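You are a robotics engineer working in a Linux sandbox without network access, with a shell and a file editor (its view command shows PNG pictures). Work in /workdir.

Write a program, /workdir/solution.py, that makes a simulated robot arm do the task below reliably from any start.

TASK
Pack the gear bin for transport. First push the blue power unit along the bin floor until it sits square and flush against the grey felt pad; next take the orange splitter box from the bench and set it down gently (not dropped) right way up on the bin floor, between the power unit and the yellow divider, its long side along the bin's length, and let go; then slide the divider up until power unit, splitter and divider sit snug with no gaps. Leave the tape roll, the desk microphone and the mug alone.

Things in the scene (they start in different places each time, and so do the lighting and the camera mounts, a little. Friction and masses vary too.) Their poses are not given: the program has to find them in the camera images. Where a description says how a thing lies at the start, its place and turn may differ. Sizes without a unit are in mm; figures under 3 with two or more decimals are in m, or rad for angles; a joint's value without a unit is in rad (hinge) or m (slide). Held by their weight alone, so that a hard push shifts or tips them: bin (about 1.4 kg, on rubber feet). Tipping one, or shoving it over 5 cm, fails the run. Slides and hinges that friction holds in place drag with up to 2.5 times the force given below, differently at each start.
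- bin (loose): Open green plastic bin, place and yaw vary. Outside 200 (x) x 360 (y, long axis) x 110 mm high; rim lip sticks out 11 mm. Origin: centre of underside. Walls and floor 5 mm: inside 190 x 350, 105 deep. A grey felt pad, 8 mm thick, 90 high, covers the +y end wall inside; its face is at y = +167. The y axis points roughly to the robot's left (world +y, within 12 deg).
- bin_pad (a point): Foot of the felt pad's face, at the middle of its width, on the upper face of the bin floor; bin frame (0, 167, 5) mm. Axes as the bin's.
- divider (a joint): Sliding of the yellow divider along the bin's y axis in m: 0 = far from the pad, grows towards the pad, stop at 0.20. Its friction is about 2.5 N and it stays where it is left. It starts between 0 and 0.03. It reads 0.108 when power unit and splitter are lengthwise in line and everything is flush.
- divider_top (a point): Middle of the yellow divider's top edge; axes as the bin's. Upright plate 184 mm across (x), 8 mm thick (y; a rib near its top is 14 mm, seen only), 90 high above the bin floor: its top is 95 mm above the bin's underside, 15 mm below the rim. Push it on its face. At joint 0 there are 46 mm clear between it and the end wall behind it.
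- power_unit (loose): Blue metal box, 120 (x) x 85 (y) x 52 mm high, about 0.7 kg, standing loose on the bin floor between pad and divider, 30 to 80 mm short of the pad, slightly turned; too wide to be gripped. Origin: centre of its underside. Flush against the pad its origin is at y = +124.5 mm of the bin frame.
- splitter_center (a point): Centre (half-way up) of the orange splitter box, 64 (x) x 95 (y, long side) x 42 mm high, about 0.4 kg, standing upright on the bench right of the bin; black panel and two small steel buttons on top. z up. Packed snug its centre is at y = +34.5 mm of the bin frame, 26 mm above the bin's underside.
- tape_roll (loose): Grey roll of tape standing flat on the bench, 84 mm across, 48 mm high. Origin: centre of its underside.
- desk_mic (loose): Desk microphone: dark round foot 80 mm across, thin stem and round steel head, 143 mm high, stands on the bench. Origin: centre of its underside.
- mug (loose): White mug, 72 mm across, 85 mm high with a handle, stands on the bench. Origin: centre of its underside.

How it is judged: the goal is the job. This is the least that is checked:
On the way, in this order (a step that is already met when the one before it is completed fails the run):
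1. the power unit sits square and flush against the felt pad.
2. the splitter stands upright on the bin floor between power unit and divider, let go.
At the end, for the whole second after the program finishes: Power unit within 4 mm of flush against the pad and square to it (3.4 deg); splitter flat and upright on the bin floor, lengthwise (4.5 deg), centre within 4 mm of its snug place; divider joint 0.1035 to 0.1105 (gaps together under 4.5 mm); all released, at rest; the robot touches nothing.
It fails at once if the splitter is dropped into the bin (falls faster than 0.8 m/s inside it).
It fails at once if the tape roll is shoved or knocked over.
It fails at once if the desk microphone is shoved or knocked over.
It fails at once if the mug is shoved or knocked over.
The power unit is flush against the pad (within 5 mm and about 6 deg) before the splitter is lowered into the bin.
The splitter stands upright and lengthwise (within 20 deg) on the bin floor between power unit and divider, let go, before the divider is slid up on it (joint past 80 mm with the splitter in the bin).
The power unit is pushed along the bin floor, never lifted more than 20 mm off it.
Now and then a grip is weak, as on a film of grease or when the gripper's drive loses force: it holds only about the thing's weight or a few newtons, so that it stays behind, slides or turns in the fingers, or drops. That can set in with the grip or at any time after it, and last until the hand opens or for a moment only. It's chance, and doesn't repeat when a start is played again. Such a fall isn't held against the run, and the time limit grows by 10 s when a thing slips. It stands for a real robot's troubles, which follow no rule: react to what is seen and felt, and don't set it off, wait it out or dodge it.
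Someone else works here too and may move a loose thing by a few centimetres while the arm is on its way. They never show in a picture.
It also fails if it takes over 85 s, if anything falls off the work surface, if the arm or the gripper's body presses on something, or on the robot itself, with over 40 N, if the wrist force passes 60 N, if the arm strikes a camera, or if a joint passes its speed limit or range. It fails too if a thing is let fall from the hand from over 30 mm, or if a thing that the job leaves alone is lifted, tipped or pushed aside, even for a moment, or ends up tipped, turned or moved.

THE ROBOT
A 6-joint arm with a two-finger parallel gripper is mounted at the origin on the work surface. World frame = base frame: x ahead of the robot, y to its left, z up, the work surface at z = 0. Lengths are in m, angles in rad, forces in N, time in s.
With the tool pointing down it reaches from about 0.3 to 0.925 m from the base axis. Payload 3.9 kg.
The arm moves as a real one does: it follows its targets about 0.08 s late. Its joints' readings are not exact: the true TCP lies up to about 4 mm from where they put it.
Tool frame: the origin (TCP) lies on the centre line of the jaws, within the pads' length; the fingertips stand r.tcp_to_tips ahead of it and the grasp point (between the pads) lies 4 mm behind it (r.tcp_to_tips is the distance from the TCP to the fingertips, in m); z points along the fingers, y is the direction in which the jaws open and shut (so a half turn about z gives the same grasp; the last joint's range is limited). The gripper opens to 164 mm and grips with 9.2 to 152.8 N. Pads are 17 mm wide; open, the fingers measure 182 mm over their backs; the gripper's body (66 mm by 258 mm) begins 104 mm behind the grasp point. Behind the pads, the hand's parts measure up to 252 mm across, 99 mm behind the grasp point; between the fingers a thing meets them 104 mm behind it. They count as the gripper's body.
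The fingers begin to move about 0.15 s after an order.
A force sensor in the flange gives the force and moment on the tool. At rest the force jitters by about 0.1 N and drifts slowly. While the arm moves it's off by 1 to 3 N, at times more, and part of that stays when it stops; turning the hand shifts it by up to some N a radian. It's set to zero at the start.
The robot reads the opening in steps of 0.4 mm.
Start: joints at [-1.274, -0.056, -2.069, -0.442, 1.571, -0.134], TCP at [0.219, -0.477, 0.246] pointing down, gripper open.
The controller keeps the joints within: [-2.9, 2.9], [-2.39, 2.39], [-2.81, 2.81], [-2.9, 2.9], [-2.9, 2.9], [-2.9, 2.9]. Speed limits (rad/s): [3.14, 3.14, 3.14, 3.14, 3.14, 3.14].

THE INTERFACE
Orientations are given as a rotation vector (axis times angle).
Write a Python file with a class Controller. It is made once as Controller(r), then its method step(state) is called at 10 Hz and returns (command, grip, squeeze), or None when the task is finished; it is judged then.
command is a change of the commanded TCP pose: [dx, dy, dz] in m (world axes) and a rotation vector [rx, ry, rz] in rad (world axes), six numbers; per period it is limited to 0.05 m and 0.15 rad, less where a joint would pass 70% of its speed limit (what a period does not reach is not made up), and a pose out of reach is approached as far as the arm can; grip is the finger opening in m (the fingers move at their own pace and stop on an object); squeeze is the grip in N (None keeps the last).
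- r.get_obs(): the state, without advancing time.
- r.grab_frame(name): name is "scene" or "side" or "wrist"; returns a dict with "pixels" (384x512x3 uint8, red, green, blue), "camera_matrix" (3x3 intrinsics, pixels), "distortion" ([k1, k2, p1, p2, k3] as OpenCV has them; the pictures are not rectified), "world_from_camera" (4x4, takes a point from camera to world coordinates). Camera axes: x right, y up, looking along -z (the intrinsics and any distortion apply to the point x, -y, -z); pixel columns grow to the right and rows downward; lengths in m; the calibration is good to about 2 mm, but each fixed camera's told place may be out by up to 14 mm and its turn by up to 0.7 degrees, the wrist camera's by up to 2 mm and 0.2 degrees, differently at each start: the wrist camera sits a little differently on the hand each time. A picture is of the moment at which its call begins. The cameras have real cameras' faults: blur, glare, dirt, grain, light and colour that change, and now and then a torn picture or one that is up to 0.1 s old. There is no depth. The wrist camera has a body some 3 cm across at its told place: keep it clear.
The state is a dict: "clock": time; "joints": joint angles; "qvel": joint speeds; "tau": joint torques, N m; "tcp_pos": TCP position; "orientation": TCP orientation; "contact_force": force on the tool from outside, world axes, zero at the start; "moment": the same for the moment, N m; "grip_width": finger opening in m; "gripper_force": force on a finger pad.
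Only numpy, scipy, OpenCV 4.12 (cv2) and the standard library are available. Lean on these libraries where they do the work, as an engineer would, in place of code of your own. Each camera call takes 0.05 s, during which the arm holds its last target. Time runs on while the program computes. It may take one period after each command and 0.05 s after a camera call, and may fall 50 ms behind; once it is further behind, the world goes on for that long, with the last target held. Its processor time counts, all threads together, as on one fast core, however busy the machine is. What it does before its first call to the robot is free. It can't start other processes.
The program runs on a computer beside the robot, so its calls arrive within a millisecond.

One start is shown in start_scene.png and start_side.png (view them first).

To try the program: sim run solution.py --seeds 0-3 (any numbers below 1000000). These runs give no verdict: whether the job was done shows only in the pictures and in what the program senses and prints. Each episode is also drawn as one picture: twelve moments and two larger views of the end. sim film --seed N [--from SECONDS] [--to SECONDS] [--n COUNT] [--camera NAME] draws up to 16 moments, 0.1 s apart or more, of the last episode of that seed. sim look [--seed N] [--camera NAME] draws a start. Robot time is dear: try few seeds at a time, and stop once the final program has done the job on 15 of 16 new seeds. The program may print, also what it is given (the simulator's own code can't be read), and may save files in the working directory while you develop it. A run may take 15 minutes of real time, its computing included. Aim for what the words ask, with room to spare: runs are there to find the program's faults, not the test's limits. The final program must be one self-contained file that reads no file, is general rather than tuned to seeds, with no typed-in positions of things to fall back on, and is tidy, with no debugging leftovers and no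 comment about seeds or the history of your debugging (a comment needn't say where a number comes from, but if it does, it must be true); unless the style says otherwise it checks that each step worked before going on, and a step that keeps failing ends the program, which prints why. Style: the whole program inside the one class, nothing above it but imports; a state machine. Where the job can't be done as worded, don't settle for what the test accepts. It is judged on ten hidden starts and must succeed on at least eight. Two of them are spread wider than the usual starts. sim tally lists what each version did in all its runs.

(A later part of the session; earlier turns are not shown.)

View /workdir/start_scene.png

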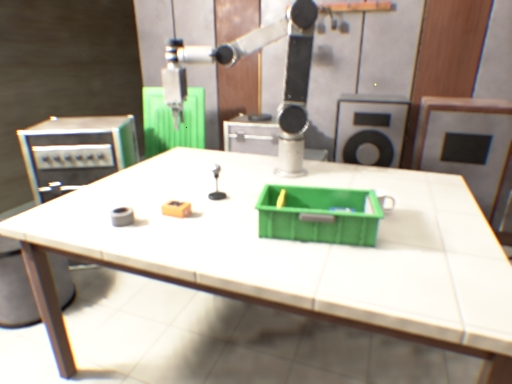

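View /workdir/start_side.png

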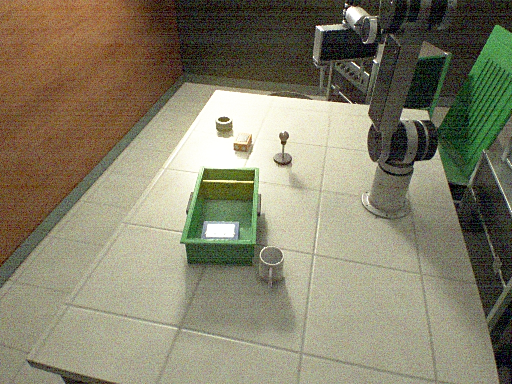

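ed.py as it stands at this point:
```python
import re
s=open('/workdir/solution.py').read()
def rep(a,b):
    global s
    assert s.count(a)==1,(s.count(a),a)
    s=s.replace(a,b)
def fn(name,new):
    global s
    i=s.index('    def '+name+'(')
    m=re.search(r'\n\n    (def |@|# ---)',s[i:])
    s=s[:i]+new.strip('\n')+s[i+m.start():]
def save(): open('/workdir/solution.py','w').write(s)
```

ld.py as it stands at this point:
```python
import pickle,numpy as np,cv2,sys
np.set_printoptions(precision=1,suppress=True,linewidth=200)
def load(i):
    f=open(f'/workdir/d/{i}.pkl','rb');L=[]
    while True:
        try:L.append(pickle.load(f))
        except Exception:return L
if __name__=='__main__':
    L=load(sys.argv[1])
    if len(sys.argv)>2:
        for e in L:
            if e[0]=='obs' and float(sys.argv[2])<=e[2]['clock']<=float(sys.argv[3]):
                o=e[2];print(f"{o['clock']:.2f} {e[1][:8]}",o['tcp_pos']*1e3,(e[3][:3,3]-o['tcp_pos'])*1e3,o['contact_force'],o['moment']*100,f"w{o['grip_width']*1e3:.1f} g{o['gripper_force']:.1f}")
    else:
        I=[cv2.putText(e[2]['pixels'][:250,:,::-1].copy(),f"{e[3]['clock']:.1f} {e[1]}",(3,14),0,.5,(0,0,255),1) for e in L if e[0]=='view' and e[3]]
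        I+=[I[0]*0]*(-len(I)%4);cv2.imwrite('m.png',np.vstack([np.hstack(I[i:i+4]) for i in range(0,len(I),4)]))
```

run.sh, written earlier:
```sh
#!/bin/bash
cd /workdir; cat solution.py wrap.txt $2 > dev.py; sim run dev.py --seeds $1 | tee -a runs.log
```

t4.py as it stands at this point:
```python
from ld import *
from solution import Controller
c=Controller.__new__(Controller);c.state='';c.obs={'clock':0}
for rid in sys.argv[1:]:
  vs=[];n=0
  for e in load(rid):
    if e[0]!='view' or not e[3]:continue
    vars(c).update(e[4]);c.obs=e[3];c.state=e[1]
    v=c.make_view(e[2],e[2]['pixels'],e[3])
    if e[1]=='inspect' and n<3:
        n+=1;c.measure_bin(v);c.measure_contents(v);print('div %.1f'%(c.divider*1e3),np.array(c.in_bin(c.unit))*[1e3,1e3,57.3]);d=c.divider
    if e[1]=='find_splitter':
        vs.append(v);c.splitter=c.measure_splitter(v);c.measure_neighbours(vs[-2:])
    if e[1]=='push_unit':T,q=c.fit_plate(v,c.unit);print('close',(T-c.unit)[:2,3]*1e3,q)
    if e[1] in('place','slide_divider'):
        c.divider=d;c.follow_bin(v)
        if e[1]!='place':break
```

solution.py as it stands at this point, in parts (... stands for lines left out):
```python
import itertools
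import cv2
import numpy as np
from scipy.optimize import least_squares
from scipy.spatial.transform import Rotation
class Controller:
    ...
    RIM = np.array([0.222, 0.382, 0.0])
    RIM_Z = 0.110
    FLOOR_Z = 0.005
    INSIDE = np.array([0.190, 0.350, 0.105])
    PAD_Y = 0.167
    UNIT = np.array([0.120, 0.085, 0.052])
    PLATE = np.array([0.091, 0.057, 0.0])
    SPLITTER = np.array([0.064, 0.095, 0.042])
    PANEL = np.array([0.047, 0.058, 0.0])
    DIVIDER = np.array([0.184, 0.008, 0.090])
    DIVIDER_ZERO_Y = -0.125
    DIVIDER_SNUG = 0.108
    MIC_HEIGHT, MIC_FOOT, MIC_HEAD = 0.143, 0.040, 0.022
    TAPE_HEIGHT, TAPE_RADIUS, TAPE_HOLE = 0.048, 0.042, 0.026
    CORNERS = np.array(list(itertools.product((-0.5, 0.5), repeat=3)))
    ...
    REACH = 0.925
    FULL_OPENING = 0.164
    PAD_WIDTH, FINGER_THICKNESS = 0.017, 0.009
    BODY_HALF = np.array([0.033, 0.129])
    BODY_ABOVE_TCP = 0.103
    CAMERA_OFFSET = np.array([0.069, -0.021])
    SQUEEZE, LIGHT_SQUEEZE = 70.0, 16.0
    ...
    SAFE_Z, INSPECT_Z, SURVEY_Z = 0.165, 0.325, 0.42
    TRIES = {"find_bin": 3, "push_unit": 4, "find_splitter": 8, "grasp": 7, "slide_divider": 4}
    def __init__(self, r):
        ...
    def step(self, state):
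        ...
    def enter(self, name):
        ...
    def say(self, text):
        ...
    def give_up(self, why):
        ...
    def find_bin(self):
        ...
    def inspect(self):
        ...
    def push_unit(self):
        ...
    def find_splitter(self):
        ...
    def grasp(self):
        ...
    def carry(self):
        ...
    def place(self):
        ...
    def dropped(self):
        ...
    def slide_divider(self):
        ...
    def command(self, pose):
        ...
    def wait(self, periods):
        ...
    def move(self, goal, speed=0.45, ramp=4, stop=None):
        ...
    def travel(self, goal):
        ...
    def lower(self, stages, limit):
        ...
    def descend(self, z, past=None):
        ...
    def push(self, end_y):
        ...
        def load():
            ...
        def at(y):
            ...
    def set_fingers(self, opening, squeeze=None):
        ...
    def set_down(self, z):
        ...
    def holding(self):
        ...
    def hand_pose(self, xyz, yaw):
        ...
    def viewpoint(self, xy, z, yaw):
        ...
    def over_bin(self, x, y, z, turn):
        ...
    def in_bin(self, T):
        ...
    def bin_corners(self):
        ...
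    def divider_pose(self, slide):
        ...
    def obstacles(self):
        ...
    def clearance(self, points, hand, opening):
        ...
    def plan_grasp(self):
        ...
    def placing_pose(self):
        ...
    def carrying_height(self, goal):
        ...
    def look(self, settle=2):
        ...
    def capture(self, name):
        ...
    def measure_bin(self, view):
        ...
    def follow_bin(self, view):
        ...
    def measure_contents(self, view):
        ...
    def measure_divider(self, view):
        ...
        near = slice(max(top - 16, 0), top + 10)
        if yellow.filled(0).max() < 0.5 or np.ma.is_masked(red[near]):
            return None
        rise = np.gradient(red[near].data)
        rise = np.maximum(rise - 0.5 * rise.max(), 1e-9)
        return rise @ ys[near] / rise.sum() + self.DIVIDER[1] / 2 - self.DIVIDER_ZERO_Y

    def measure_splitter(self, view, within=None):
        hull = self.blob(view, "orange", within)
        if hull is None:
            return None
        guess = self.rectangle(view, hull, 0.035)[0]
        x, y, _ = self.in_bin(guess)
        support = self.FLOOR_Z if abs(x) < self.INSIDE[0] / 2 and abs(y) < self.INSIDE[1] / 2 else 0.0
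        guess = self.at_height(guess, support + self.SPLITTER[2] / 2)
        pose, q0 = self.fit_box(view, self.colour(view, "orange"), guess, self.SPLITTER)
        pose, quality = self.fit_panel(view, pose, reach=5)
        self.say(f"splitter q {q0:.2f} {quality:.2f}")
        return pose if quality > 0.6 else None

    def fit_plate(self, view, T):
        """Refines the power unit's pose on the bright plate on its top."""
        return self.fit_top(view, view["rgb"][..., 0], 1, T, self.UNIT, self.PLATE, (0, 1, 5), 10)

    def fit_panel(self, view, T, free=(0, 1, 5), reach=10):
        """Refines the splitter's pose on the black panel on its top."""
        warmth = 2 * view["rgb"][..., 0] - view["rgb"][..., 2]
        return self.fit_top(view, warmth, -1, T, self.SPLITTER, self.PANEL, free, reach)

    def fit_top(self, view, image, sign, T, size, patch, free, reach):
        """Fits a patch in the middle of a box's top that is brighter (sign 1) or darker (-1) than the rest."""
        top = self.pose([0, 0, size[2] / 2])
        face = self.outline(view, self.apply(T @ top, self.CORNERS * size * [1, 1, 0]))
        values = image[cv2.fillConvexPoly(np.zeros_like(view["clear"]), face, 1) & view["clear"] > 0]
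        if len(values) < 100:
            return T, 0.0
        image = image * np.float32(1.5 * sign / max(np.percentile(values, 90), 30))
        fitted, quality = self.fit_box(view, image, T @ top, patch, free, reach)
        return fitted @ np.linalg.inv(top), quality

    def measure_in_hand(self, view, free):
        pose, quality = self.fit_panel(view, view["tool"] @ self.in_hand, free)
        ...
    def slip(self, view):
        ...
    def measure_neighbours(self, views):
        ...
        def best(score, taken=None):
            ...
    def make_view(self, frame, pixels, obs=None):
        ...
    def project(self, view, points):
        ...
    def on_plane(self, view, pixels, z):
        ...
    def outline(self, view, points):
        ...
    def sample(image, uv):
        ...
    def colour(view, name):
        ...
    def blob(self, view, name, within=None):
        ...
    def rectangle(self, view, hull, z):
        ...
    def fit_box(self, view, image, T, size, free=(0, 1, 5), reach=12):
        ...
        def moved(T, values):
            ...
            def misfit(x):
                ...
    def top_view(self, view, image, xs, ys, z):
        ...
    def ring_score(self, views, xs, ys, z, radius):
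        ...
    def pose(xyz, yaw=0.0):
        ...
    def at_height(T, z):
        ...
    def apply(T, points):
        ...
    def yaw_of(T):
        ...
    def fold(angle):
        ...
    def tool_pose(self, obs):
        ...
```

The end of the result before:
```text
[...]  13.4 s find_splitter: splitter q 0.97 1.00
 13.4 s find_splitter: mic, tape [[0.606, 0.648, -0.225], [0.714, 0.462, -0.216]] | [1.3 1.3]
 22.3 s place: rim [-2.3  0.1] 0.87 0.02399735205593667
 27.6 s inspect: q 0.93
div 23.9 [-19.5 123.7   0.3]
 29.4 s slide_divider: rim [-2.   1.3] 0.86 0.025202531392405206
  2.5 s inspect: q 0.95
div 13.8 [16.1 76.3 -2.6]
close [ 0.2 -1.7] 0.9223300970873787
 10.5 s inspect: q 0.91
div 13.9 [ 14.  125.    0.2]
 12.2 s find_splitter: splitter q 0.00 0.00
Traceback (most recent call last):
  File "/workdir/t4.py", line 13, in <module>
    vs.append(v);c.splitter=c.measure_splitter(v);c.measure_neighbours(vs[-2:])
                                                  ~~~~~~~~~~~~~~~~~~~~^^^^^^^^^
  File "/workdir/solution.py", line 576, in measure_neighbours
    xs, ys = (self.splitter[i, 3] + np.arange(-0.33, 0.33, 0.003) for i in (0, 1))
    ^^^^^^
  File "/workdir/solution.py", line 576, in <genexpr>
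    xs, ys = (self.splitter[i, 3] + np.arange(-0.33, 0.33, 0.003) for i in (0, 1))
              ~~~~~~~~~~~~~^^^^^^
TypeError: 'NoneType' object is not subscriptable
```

```bash
cd /workdir; python3 - <<'E'
from ed import *
rep('view["rgb"][..., 0], 1, T, self.UNIT','view["rgb"][..., 1], 1, T, self.UNIT')
fn('measure_splitter','''
    def measure_splitter(self, view, within=None):
        """The splitter's pose if it is in sight and upright."""
        hull = self.blob(view, "orange", within)
        if hull is None:
            return None
        guess = self.rectangle(view, hull, 0.035)[0]
        x, y, _ = self.in_bin(guess)
        support = self.FLOOR_Z if abs(x) < self.INSIDE[0] / 2 and abs(y) < self.INSIDE[1] / 2 else 0.0
        pose, match = self.match_top(view, guess[:2, 3], support + self.SPLITTER[2])
        pose, quality = self.fit_panel(view, self.at_height(pose, support + self.SPLITTER[2] / 2), reach=4)
        self.say(f"splitter q {match:.2f} {quality:.2f}")
        return pose if quality > 0.6 else None

    def match_top(self, view, near, z):
        """Searches round `near` for the splitter's top, an orange frame round the panel, lying at height z."""
        steps = np.arange(-0.12, 0.1201, 0.002)
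        flat = self.top_view(view, self.colour(view, "orange"), near[0] + steps, near[1] + steps, z)[0]
        border = 28
        grid = np.stack(np.meshgrid(steps, steps, indexing="ij"), -1)[border:-border, border:-border]
        best = (-1.0, None)
        for yaw in np.radians(np.arange(-90, 90, 5)):
            local = abs(grid @ self.pose([0, 0, 0], yaw)[:2, :2])
            frame = np.all(local < self.SPLITTER[:2] / 2, axis=2) & np.any(local > self.PANEL[:2] / 2, axis=2)
            _, score, _, (j, i) = cv2.minMaxLoc(cv2.matchTemplate(flat, np.float32(frame), cv2.TM_CCORR))
            score /= frame.sum()
            if score > best[0]:
                best = score, self.pose([*(near + 0.002 * (np.array([i, j]) - border)), z], yaw)
        return best[1], best[0]
''')
save()
E
python3 t4.py r8396648272 r8396856252 r8396660480 | grep -v rim; ./run.sh 5-8
```

```text
  2.6 s inspect: q 0.96
div 12.0 [ 4.  61.3 -4.9]
close [-0.6 -0.8] 0.9320388349514563
 10.8 s inspect: q 0.93
div 12.4 [  0.  122.7   0.1]
 12.5 s find_splitter: splitter q 0.86 1.00
 12.5 s find_splitter: mic, tape [[0.645, 0.436, -0.199], [0.746, 0.508, -0.382]] | [1.4 1.4]
 13.5 s find_splitter: splitter q 0.86 1.00
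 13.5 s find_splitter: mic, tape [[0.684, 0.437, -0.205], [0.761, 0.509, -0.382]] | [1.5 1.5]
 24.9 s inspect: q 0.93
div 12.5 [  0.2 122.7  -0.1]
  2.5 s inspect: q 0.91
div 24.2 [-14.2  62.5  -6.6]
close [-1.3  0.7] 0.9223300970873787
 10.7 s inspect: q 0.91
div 23.9 [-19.3 123.8   0.3]
 12.3 s find_splitter: splitter q 0.88 1.00
 12.3 s find_splitter: mic, tape [[0.275, 0.472, -0.361], [0.749, 0.46, -0.217]] | [1. 1.]
 13.4 s find_splitter: splitter q 0.90 1.00
 13.4 s find_splitter: mic, tape [[0.607, 0.648, -0.225], [0.713, 0.462, -0.216]] | [1.3 1.3]
 27.6 s inspect: q 0.93
div 23.9 [-19.5 123.6   0.3]
  2.5 s inspect: q 0.95
div 13.8 [16.1 76.2 -2.6]
close [ 0.2 -1.7] 0.9223300970873787
 10.5 s inspect: q 0.89
div 13.9 [ 13.9 125.    0.1]
 12.2 s find_splitter: splitter q 0.54 0.95
 12.2 s find_splitter: mic, tape [[0.748, 0.602, -0.264], [0.764, 0.524, -0.369]] | [1.5 1.5]
 13.0 s find_splitter: splitter q 0.79 1.00
 13.0 s find_splitter: mic, tape [[0.701, 0.599, -0.264], [0.761, 0.524, -0.369]] | [1.5 1.5]
 25.4 s inspect: q 0.84
div 14.0 [ 13.9 125.    0. ]
seed 5: ran (36.88 s, 0.17 s of it while the program computed)
  peaks (forces smoothed over 0.04 s; joint_speed as a share of its limit): {'wrist_N': 24.97, 'joint_speed': 0.49}
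  printed:
    ID r8630777735
      2.4 s inspect: q 0.91
      2.4 s inspect: power unit 62.2 mm from the pad, turned -6.6 deg; divider at 24.0 mm
      8.0 s push_unit: stopped with 11 N, +2.6 mm from the expected place
     10.5 s inspect: q 0.93
     10.5 s inspect: power unit 0.7 mm from the pad, turned 0.4 deg; divider at 24.0 mm
     13.3 s find_splitter: splitter q 0.90 1.00
     13.3 s find_splitter: mic, tape [[0.606, 0.648, -0.226], [0.714, 0.462, -0.217]] | [1.32 1.32]
     13.3 s grasp: gripping across 64 mm with 160 mm of room
     15.9 s grasp: close look 2.2 1.00
     17.9 s grasp: in hand [-0.7  0.4  1.2] 1.00
     17.9 s grasp: in hand [ 1.7 -0.3 -6.6] 1.00
     18.6 s carry: in hand [ 1.9 -0.4 -7.3] 1.00
     22.1 s place: in hand [ 2.2 -0.4 -8.3] 1.00
     22.1 s place: slip 1.7
     22.1 s place: rim [-2.4 -0.1] 0.90 0.023855595809263067
     24.4 s place: set down +0.2 mm from the expected height
     27.2 s inspect: q 0.93
     27.2 s inspect: power unit 0.9 mm from the pad, turned 0.3 deg; divider at 23.8 mm
     27.2 s inspect: splitter q 0.89 1.00
     27.2 s inspect: splitter at (-0.0, 19.3) mm, turned 0.2 deg
     29.1 s slide_divider: rim [-2.   1.4] 0.86 0.025214549599814354
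     33.1 s slide_divider: stopped with 19 N, +2.8 mm from the expected place
     35.4 s inspect: q 0.91
     35.4 s inspect: power unit 0.9 mm from the pad, turned 0.3 deg; divider at 105.9 mm
     35.4 s inspect: splitter q 0.89 1.00
     35.4 s inspect: splitter at (-0.1, 33.7) mm, turned 0.1 deg
     35.4 s inspect: packed
seed 6: ran (35.28 s, 0.48 s of it while the program computed)
  peaks (forces smoothed over 0.04 s; joint_speed as a share of its limit): {'wrist_N': 12.54, 'joint_speed': 0.48}
  printed:
    ID r8630623228
      2.3 s inspect: q 0.95
      2.3 s inspect: power unit 48.4 mm from the pad, turned -2.6 deg; divider at 13.6 mm
      7.8 s push_unit: stopped with 10 N, +2.6 mm from the expected place
     10.3 s inspect: q 0.83
     10.3 s inspect: power unit -0.4 mm from the pad, turned 0.1 deg; divider at 14.1 mm
     12.7 s find_splitter: splitter q 0.79 1.00
     12.7 s find_splitter: mic, tape [[0.699, 0.599, -0.264], [0.759, 0.524, -0.369]] | [1.46 1.46]
     12.7 s grasp: gripping across 64 mm with 47 mm of room
     14.7 s grasp: close look 2.2 0.94
     16.6 s grasp: in hand [-0.7  0.8  1.3] 1.00
     16.6 s grasp: in hand [ 2.5 -0.3 -9.1] 1.00
     17.4 s carry: in hand [ 2.5 -0.3 -9. ] 1.00
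     20.1 s place: in hand [ 1.9 -0.1 -6.9] 1.00
     20.1 s place: slip 2.2
     20.1 s place: rim [0.4 1.4] 0.88 0.015462419774366881
     22.5 s place: set down +0.5 mm from the expected height
     25.3 s inspect: q 0.86
     25.3 s inspect: power unit -0.5 mm from the pad, turned 0.1 deg; divider at 13.9 mm
     25.3 s inspect: splitter q 0.76 1.00
     25.3 s inspect: splitter at (1.5, 18.7) mm, turned -0.3 deg
     27.2 s slide_divider: rim [ 0.8 -0.1] 1.00 0.013771263479815526
     31.5 s slide_divider: stopped with 7 N, +5.0 mm from the expected place
     33.8 s inspect: q 0.86
     33.8 s inspect: power unit -0.5 mm from the pad, turned 0.0 deg; divider at 106.8 mm
     33.8 s inspect: splitter q 0.72 1.00
     33.8 s inspect: splitter at (1.0, 34.6) mm, turned 0.1 deg
     33.8 s inspect: packed
seed 7: ran (36.58 s, 0.23 s of it while the program computed)
  peaks (forces smoothed over 0.04 s; joint_speed as a share of its limit): {'wrist_N': 13.44, 'joint_speed': 0.5}
  printed:
    ID r8630719497
      3.0 s inspect: q 0.94
      3.0 s inspect: power unit 37.6 mm from the pad, turned 4.7 deg; divider at 11.6 mm
      8.3 s push_unit: stopped with 11 N, +1.7 mm from the expected place
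     10.8 s inspect: q 0.91
     10.8 s inspect: power unit 0.7 mm from the pad, turned 0.0 deg; divider at 11.7 mm
     13.2 s find_splitter: splitter q 0.82 1.00
     13.2 s find_splitter: mic, tape [[0.772, 0.56, -0.376], [0.51, 0.599, -0.262]] | [1.28 1.03]
     13.2 s grasp: gripping across 64 mm with 37 mm of room
     16.1 s grasp: close look 3.1 1.00
     18.0 s grasp: in hand [-0.2 -0.2  1.3] 1.00
     18.0 s grasp: in hand [ 2.7 -1.5 -9. ] 1.00
     18.8 s carry: in hand [ 2.8 -1.6 -9.4] 1.00
     21.4 s place: in hand [ 2.6 -1.2 -8.7] 1.00
     21.4 s place: slip 0.4
     21.4 s place: rim [2.  0.8] 1.00 0.01250944837727122
     23.8 s place: set down +0.3 mm from the expected height
     26.6 s inspect: q 0.91
     26.6 s inspect: power unit 0.7 mm from the pad, turned 0.0 deg; divider at 11.6 mm
     26.6 s inspect: splitter q 0.74 1.00
     26.6 s inspect: splitter at (1.4, 19.5) mm, turned -0.0 deg
     28.5 s slide_divider: rim [-0.1 -1.2] 0.86 0.010373065008733307
     32.8 s slide_divider: stopped with 12 N, +5.0 mm from the expected place
     35.0 s inspect: q 0.91
     35.0 s inspect: power unit 0.6 mm from the pad, turned -0.0 deg; divider at 106.5 mm
     35.0 s inspect: splitter q 0.68 1.00
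     35.0 s inspect: splitter at (1.2, 34.1) mm, turned 0.1 deg
     35.0 s inspect: packed
seed 8: ran (39.58 s, 0.28 s of it while the program computed)
  peaks (forces smoothed over 0.04 s; joint_speed as a share of its limit): {'wrist_N': 16.42, 'joint_speed': 0.49}; upsets: ['splitter was moved 16 mm at 14.1 s']
  printed:
    ID r8630793203
      2.2 s inspect: q 0.97
      2.2 s inspect: power unit 62.2 mm from the pad, turned -2.1 deg; divider at 2.3 mm
      8.1 s push_unit: stopped with 13 N, +2.8 mm from the expected place
     10.6 s inspect: q 0.96
     10.6 s inspect: power unit 1.7 mm from the pad, turned 0.3 deg; divider at 2.1 mm
     13.1 s find_splitter: splitter q 0.79 1.00
     13.1 s find_splitter: mic, tape [[0.737, 0.519, -0.348], [0.82, 0.636, -0.291]] | [1.56 1.56]
     13.1 s grasp: gripping across 95 mm with 42 mm of room
     14.9 s grasp: close look 6.4 0.29
     14.9 s grasp: the splitter is not where it was
     16.6 s find_splitter: splitter q 0.79 1.00
     16.6 s find_splitter: mic, tape [[0.737, 0.519, -0.344], [0.425, 0.486, -0.224]] | [1.16 1.02]
     16.6 s grasp: gripping across 64 mm with 28 mm of room
     19.1 s grasp: close look 3.5 1.00
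     21.1 s grasp: in hand [-0.5 -0.3  1.3] 1.00
     21.1 s grasp: in hand [ 2.2 -1.5 -8.2] 1.00
     21.8 s carry: in hand [ 2.4 -1.6 -8.8] 1.00
     24.4 s place: in hand [ 2.1 -1.2 -7.7] 1.00
     24.4 s place: slip 0.6
     24.4 s place: rim [1.5 1.7] 1.00 0.003747519469100291
     26.8 s place: set down +0.3 mm from the expected height
     29.6 s inspect: q 0.96
     29.6 s inspect: power unit 1.7 mm from the pad, turned 0.2 deg; divider at 2.1 mm
     29.6 s inspect: splitter q 0.74 1.00
     29.6 s inspect: splitter at (0.6, 19.5) mm, turned 0.0 deg
     31.5 s slide_divider: rim [-0.1 -1. ] 1.00 0.001170557019864904
     35.8 s slide_divider: stopped with 12 N, +2.8 mm from the expected place
     38.0 s inspect: q 0.96
     38.0 s inspect: power unit 1.6 mm from the pad, turned 0.1 deg; divider at 105.7 mm
     38.0 s inspect: splitter q 0.79 1.00
     38.0 s inspect: splitter at (0.6, 33.5) mm, turned 0.1 deg
     38.0 s inspect: packed
seed 5 drawn, picture: /workdir/pics/film_19_5.png
seed 6 drawn, picture: /workdir/pics/film_19_6.png
seed 7 drawn, picture: /workdir/pics/film_19_7.png
seed 8 drawn, picture: /workdir/pics/film_19_8.png
4 run
```

View /workdir/pics/film_19_8.png

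```bash
cd /workdir; python3 ld.py r8630777735 30.8 33.6 | cut -c1-130; python3 ld.py r8630623228 29.6 32| cut -c1-130;python3 ld.py r8630719497 31 33.2| cut -c1-130; python3 - <<'E'
from ld import *
I=[[e[2]['pixels'][:250,:,::-1] for e in load(r) if e[0]=='view' and e[3]] for r in('r8630793203','r8630719497')]
cv2.imwrite('m.png',np.vstack([np.hstack([I[0][i] for i in(3,4,5,6)]),np.hstack([I[0][-1],I[1][4],I[1][5],I[1][-1]])]))
E
```

View /workdir/m.png

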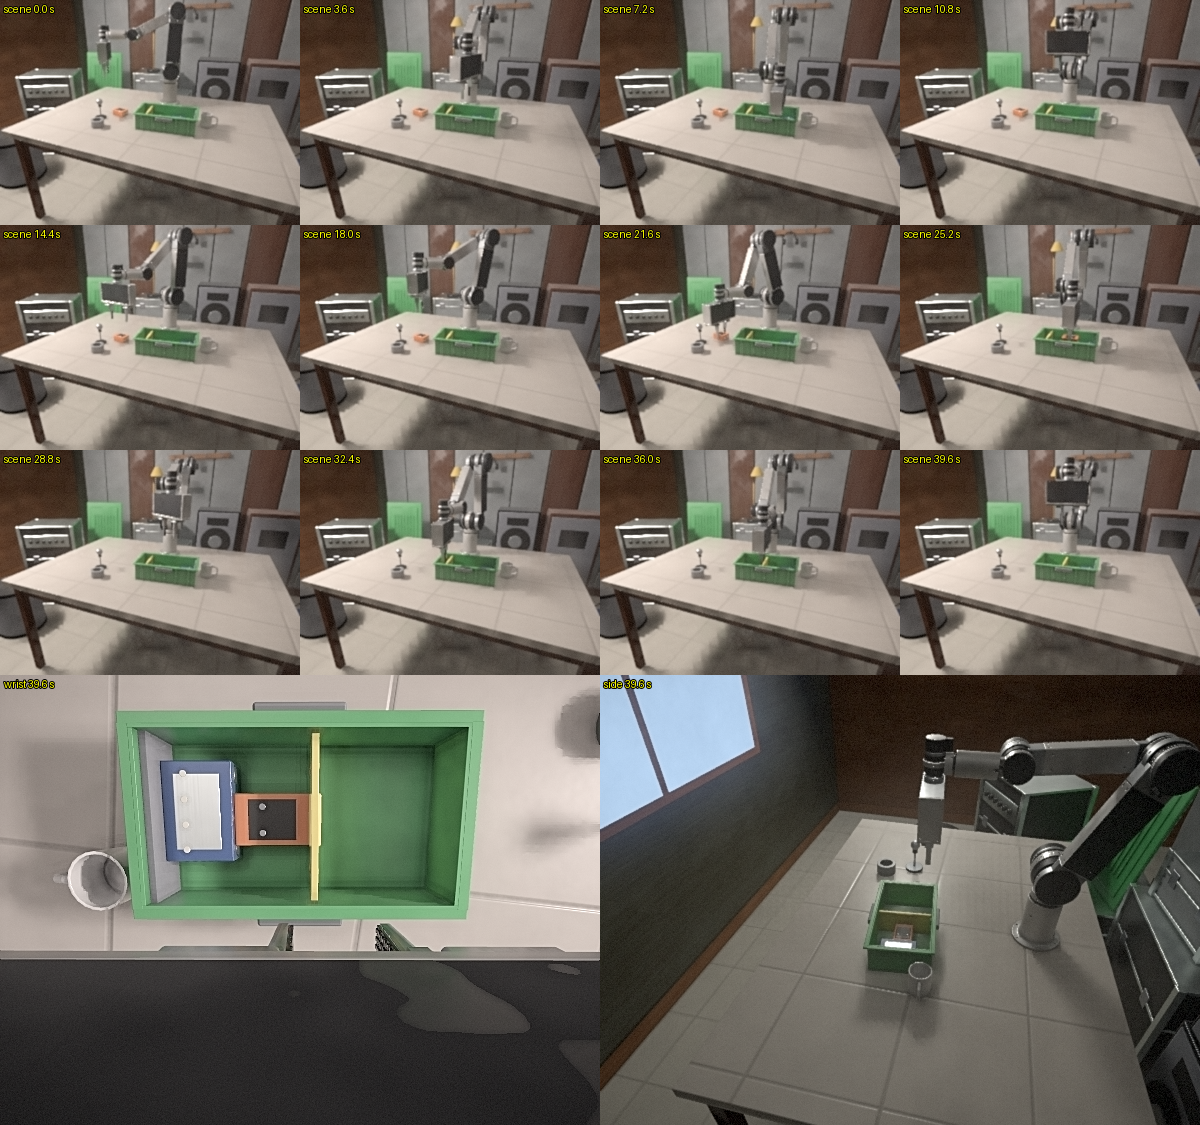

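```text
30.88 slide_di [449.3  28.5  78.1] [ 1.1  5.5 -0.1] [ 0.6 -6.1 -0.1] [-37.3  -4.   21.8] w49.9 g0.0
30.98 slide_di [450.4  36.1  78.5] [ 0.6  5.7 -0.5] [ 0.8 -5.4  0.1] [-30.4  -7.4  19.6] w49.9 g0.0
31.07 slide_di [451.1  42.8  78.6] [ 0.5  6.9 -0.6] [ -2.6 -12.1   3.8] [-201.1   87.4   17.5] w49.9 g3.3
31.18 slide_di [451.7  50.4  78.6] [ 0.5  7.  -0.6] [ -2.6 -11.7   3.6] [-192.8   83.2   19.2] w49.9 g3.3
31.27 slide_di [452.4  58.2  78.6] [ 0.5  7.  -0.6] [ -3.  -12.5   3.2] [-195.3   80.1   20.6] w49.9 g3.3
31.38 slide_di [453.   65.9  78.6] [ 0.5  7.  -0.6] [ -1.4 -12.2   2.9] [-193.3   70.3   20.8] w49.9 g3.3
31.48 slide_di [453.6  73.7  78.6] [ 0.5  7.  -0.6] [ -1.3 -11.5   2.5] [-193.1   64.5   20.6] w49.9 g3.3
31.57 slide_di [454.3  81.5  78.6] [ 0.4  7.  -0.6] [ -2.6 -12.4   2.7] [-198.    68.9   21.2] w49.9 g3.3
31.68 slide_di [454.9  89.3  78.6] [ 0.4  7.  -0.6] [ -1.7 -11.6   2.3] [-191.    61.    18.1] w49.9 g3.3
31.77 slide_di [455.6  97.1  78.6] [ 0.4  7.  -0.6] [ -1.9 -12.3   2.6] [-194.2   59.7   18.7] w49.9 g3.3
31.88 slide_di [456.2 104.8  78.6] [ 0.4  7.  -0.6] [ -1.5 -11.6   3. ] [-193.8   55.4   20.2] w49.9 g3.3
31.98 slide_di [456.7 111.   78.6] [ 0.2  4.7 -0.6] [ -1.5 -12.8   3.9] [-220.5   69.5   20.1] w49.9 g3.9
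32.08 slide_di [456.9 113.8  78.6] [-0.   2.  -0.6] [ -1.8 -12.6   3.8] [-217.1   64.2   16.9] w49.9 g3.8
32.17 slide_di [457.  114.4  78.6] [-0.   2.4 -0.6] [ -1.9 -13.6   4.1] [-232.1   70.8   21. ] w49.9 g4.0
32.27 slide_di [457.1 115.4  78.6] [-0.   2.5 -0.6] [ -1.9 -13.1   3.8] [-228.1   71.5   23. ] w49.9 g4.0
32.38 slide_di [457.2 116.5  78.6] [-0.   2.5 -0.6] [ -1.7 -13.5   3.7] [-229.6   72.9   24.6] w49.9 g4.0
32.48 slide_di [457.2 117.5  78.6] [-0.   2.5 -0.6] [ -2.5 -13.2   4.2] [-229.1   76.5   22.3] w49.9 g4.0
32.58 slide_di [457.3 118.6  78.6] [-0.   2.5 -0.6] [ -2.1 -13.4   4.4] [-229.8   74.9   24.2] w49.9 g4.0
32.67 slide_di [457.4 119.7  78.6] [-0.   2.5 -0.6] [ -2.3 -13.2   4.3] [-227.7   74.8   23.5] w49.9 g4.0
32.77 slide_di [457.5 120.8  78.6] [-0.   2.5 -0.6] [ -2.1 -13.2   3.6] [-228.9   74.9   23.2] w49.9 g4.0
32.88 slide_di [457.6 121.5  78.5] [-0.   2.9 -0.5] [ -4.9 -16.6   7.3] [-308.3  151.7   27.8] w49.9 g5.7
32.98 slide_di [457.7 121.6  78.5] [ 0.   4.  -0.5] [ -8.7 -21.2  12.6] [-421.5  257.7   34.8] w49.9 g8.3
33.08 slide_di [457.7 121.6  78.5] [-0.   4.  -0.5] [-10.3 -23.1  14.5] [-464.6  300.1   38.7] w49.9 g9.3
33.17 slide_di [457.8 121.5  78.5] [-0.4  0.1 -0.5] [ -5.8 -13.8   6.9] [-239.8  179.8   38.9] w49.9 g4.6
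33.27 slide_di [457.6 120.8  78.4] [-0.6 -3.2 -0.4] [ 1.5 -4.3  0.2] [-21.1  -8.7  20.7] w49.9 g0.0
33.38 inspect [456.3 118.2  82.6] [ 0.8 -0.6  9.9] [-0.9 -6.4 -1.9] [-37.8   5.7  18.8] w49.9 g0.0
33.48 inspect [455.7 117.8 100.5] [ 1.3 -0.2 21. ] [ 0.4 -5.4 -3. ] [-29.4 -10.1  20.7] w49.9 g0.0
33.58 inspect [456.7 117.9 129.2] [ 0.3 -0.4 21.3] [ 0.4 -5.8 -0.6] [-29.4 -10.3  19.4] w49.9 g0.0
29.66 slide_di [519.2  23.4  78.5] [ 0.7  6.3 -0.5] [-5.4 -9.9 -1.7] [-130.6   39.5  -39.2] w49.9 g2.1
29.76 slide_di [519.6  31.6  78.5] [ 0.6  6.1 -0.5] [ -6.5 -10.5  -0.4] [-126.8   75.   -35.9] w49.9 g2.1
29.86 slide_di [520.   39.7  78.5] [ 0.5  6.  -0.5] [ -8.3 -10.1   0.7] [-126.3  100.4  -36.6] w49.9 g2.1
29.96 slide_di [520.4  47.7  78.5] [ 0.5  5.9 -0.5] [-7.5 -9.4  0.2] [-123.6   98.2  -35.1] w49.9 g2.1
30.06 slide_di [520.7  55.7  78.5] [ 0.4  5.9 -0.5] [ -7.4 -10.3  -0.5] [-126.2   87.   -37.8] w49.9 g2.1
30.16 slide_di [521.   62.1  78.5] [ 0.3  3.4 -0.5] [ -7.2 -10.5  -0.1] [-147.1   81.   -40.2] w49.9 g2.6
30.26 slide_di [521.2  65.   78.5] [ 0.2  0.6 -0.5] [ -7.2 -10.5  -0.5] [-141.4   82.   -40.7] w49.9 g2.5
30.36 slide_di [521.2  65.5  78.5] [ 0.2  1.1 -0.5] [ -7.9 -11.9   0.1] [-156.2  100.5  -40.8] w49.9 g2.6
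30.46 slide_di [521.3  66.5  78.5] [ 0.2  1.3 -0.5] [ -7.7 -10.8   0.4] [-152.4  100.   -38. ] w49.9 g2.6
30.56 slide_di [521.3  67.6  78.5] [ 0.2  1.3 -0.5] [ -8.1 -11.5   0.4] [-153.8  101.   -39.9] w49.9 g2.6
30.66 slide_di [521.4  68.6  78.5] [ 0.2  1.3 -0.5] [ -7.8 -11.   -0.3] [-152.4   98.8  -39.6] w49.9 g2.6
30.76 slide_di [521.4  69.7  78.5] [ 0.2  1.3 -0.5] [ -7.7 -11.3   0.2] [-153.7   96.3  -39.8] w49.9 g2.6
30.86 slide_di [521.5  70.8  78.5] [ 0.2  1.3 -0.5] [ -7.4 -10.9  -0. ] [-152.3   95.2  -38.8] w49.9 g2.6
30.96 slide_di [521.5  71.9  78.5] [ 0.2  1.3 -0.5] [ -7.7 -10.9   0.2] [-152.9   93.6  -39.8] w49.9 g2.6
31.06 slide_di [521.6  73.   78.5] [ 0.2  1.3 -0.5] [ -7.9 -10.9   0.5] [-151.5   92.7  -39.9] w49.9 g2.6
31.16 slide_di [521.7  73.6  78.5] [ 0.1  1.8 -0.5] [ -6.3 -14.   -1.3] [-233.3   57.2  -40. ] w49.9 g4.1
31.26 slide_di [521.8  74.6  78.5] [ 0.   1.9 -0.5] [ -5.6 -13.7  -2.5] [-224.1   31.3  -33.5] w49.9 g3.8
31.36 slide_di [521.9  75.7  78.5] [-0.   1.9 -0.5] [ -5.5 -13.4  -2.5] [-222.8   26.   -28.7] w49.9 g3.8
31.46 slide_di [521.9  76.4  78.5] [-0.   1.2 -0.5] [ -5.5 -13.   -2.7] [-216.1   26.2  -30.1] w49.9 g3.7
31.56 slide_di [522.   76.3  78.5] [-0.3 -2.8 -0.5] [-6.6 -6.5 -1.3] [-39.   42.6 -27.5] w49.9 g0.5
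31.66 slide_di [522.4  73.8  78.7] [-0.9 -4.2 -0.7] [-4.5 -5.3 -0.1] [-12.7  11.  -25.1] w49.9 g0.0
31.76 inspect [521.   70.9  82.8] [ 0.5 -1.3  9.7] [-5.9 -6.9 -3.2] [-22.5  21.4 -26.2] w49.9 g0.0
31.86 inspect [520.5  70.5 100.6] [ 1.1 -0.9 20.9] [-4.5 -5.6 -2.4] [-13.9  14.5 -24.3] w49.9 g0.0
31.96 inspect [521.5  70.5 129.6] [ 0.  -0.9 20.9] [-4.9 -5.7 -0.4] [-15.8   8.1 -27.2] w49.9 g0.0
31.05 slide_di [443.9   3.9  78.6] [ 1.1  6.7 -0.6] [-0.5 -7.4 -4.5] [-161.9  -57.2  -14.4] w49.9 g2.8
31.15 slide_di [444.7  11.4  78.6] [ 1.   6.7 -0.6] [-0.7 -7.8 -3.9] [-161.5  -58.3  -14.4] w49.9 g2.8
31.25 slide_di [445.5  18.9  78.6] [ 1.   6.7 -0.6] [-1.5 -7.5 -4.2] [-162.3  -59.6  -14.6] w49.9 g2.8
31.35 slide_di [446.3  26.4  78.6] [ 1.   6.7 -0.6] [-0.9 -7.3 -4. ] [-161.4  -64.1  -14.5] w49.9 g2.8
31.45 slide_di [447.1  33.9  78.6] [ 1.   6.7 -0.6] [-0.9 -6.9 -4.7] [-161.5  -68.6  -15.4] w49.9 g2.8
31.55 slide_di [447.7  39.8  78.7] [ 0.7  4.6 -0.7] [-1.  -7.8 -4.2] [-183.1  -62.9  -17.6] w49.9 g3.3
31.65 slide_di [448.   42.5  78.7] [ 0.4  1.9 -0.7] [-0.4 -7.7 -3.9] [-176.5  -72.8  -17.5] w49.9 g3.2
31.75 slide_di [448.1  43.1  78.7] [ 0.5  2.5 -0.7] [-1.  -8.5 -3.9] [-189.   -65.3  -18.3] w49.9 g3.3
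31.85 slide_di [448.2  44.2  78.7] [ 0.5  2.6 -0.7] [-1.1 -8.1 -3.9] [-186.4  -64.4  -17. ] w49.9 g3.3
31.95 slide_di [448.3  45.4  78.7] [ 0.5  2.6 -0.7] [-1.  -8.2 -3.9] [-186.7  -66.   -17.2] w49.9 g3.3
32.05 slide_di [448.5  46.5  78.7] [ 0.5  2.6 -0.7] [-1.1 -8.1 -3.5] [-186.4  -66.7  -17.7] w49.9 g3.3
32.15 slide_di [448.6  47.7  78.7] [ 0.5  2.6 -0.7] [-0.9 -8.1 -3.9] [-186.3  -68.9  -17.8] w49.9 g3.3
32.25 slide_di [448.7  48.9  78.7] [ 0.5  2.6 -0.7] [-0.7 -7.9 -3.8] [-185.8  -69.   -17.5] w49.9 g3.3
32.35 slide_di [448.8  50.1  78.7] [ 0.5  2.6 -0.7] [-1.1 -8.1 -3.9] [-186.2  -69.8  -17.7] w49.9 g3.3
32.45 slide_di [449.   51.3  78.7] [ 0.5  2.6 -0.7] [-0.7 -7.8 -4.2] [-185.2  -71.7  -18.5] w49.9 g3.3
32.55 slide_di [449.1  52.1  78.6] [ 0.5  3.1 -0.6] [ -2.6 -10.9  -2.2] [-259.3  -23.2  -14.8] w49.9 g4.9
32.65 slide_di [449.1  52.4  78.6] [ 0.6  3.9 -0.6] [ -4.9 -12.9   1.1] [-301.2   40.8   -6.2] w49.9 g5.9
32.75 slide_di [449.2  53.2  78.6] [ 0.5  3.2 -0.6] [ -4.6 -12.5   1.2] [-284.2   42.5   -4.4] w49.9 g5.6
32.85 slide_di [449.2  53.2  78.6] [ 0.1 -0.8 -0.6] [-6.6 -4.8  0.1] [-90.2  75.3  -3.1] w49.9 g1.9
32.95 slide_di [449.3  51.5  78.6] [-0.5 -3.1 -0.6] [-3.8 -0.6  0. ] [3.4 7.2 5. ] w49.9 g0.0
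33.05 inspect [447.7  49.   82.6] [ 1.2 -0.6  9.9] [-6.1 -1.4 -2.9] [-6.9 17.6  6. ] w49.9 g0.0
33.15 inspect [447.3  48.7 100.4] [ 1.5 -0.3 21.1] [-3.7 -2.1 -2.3] [-2.7  7.4  5.3] w49.9 g0.0
```

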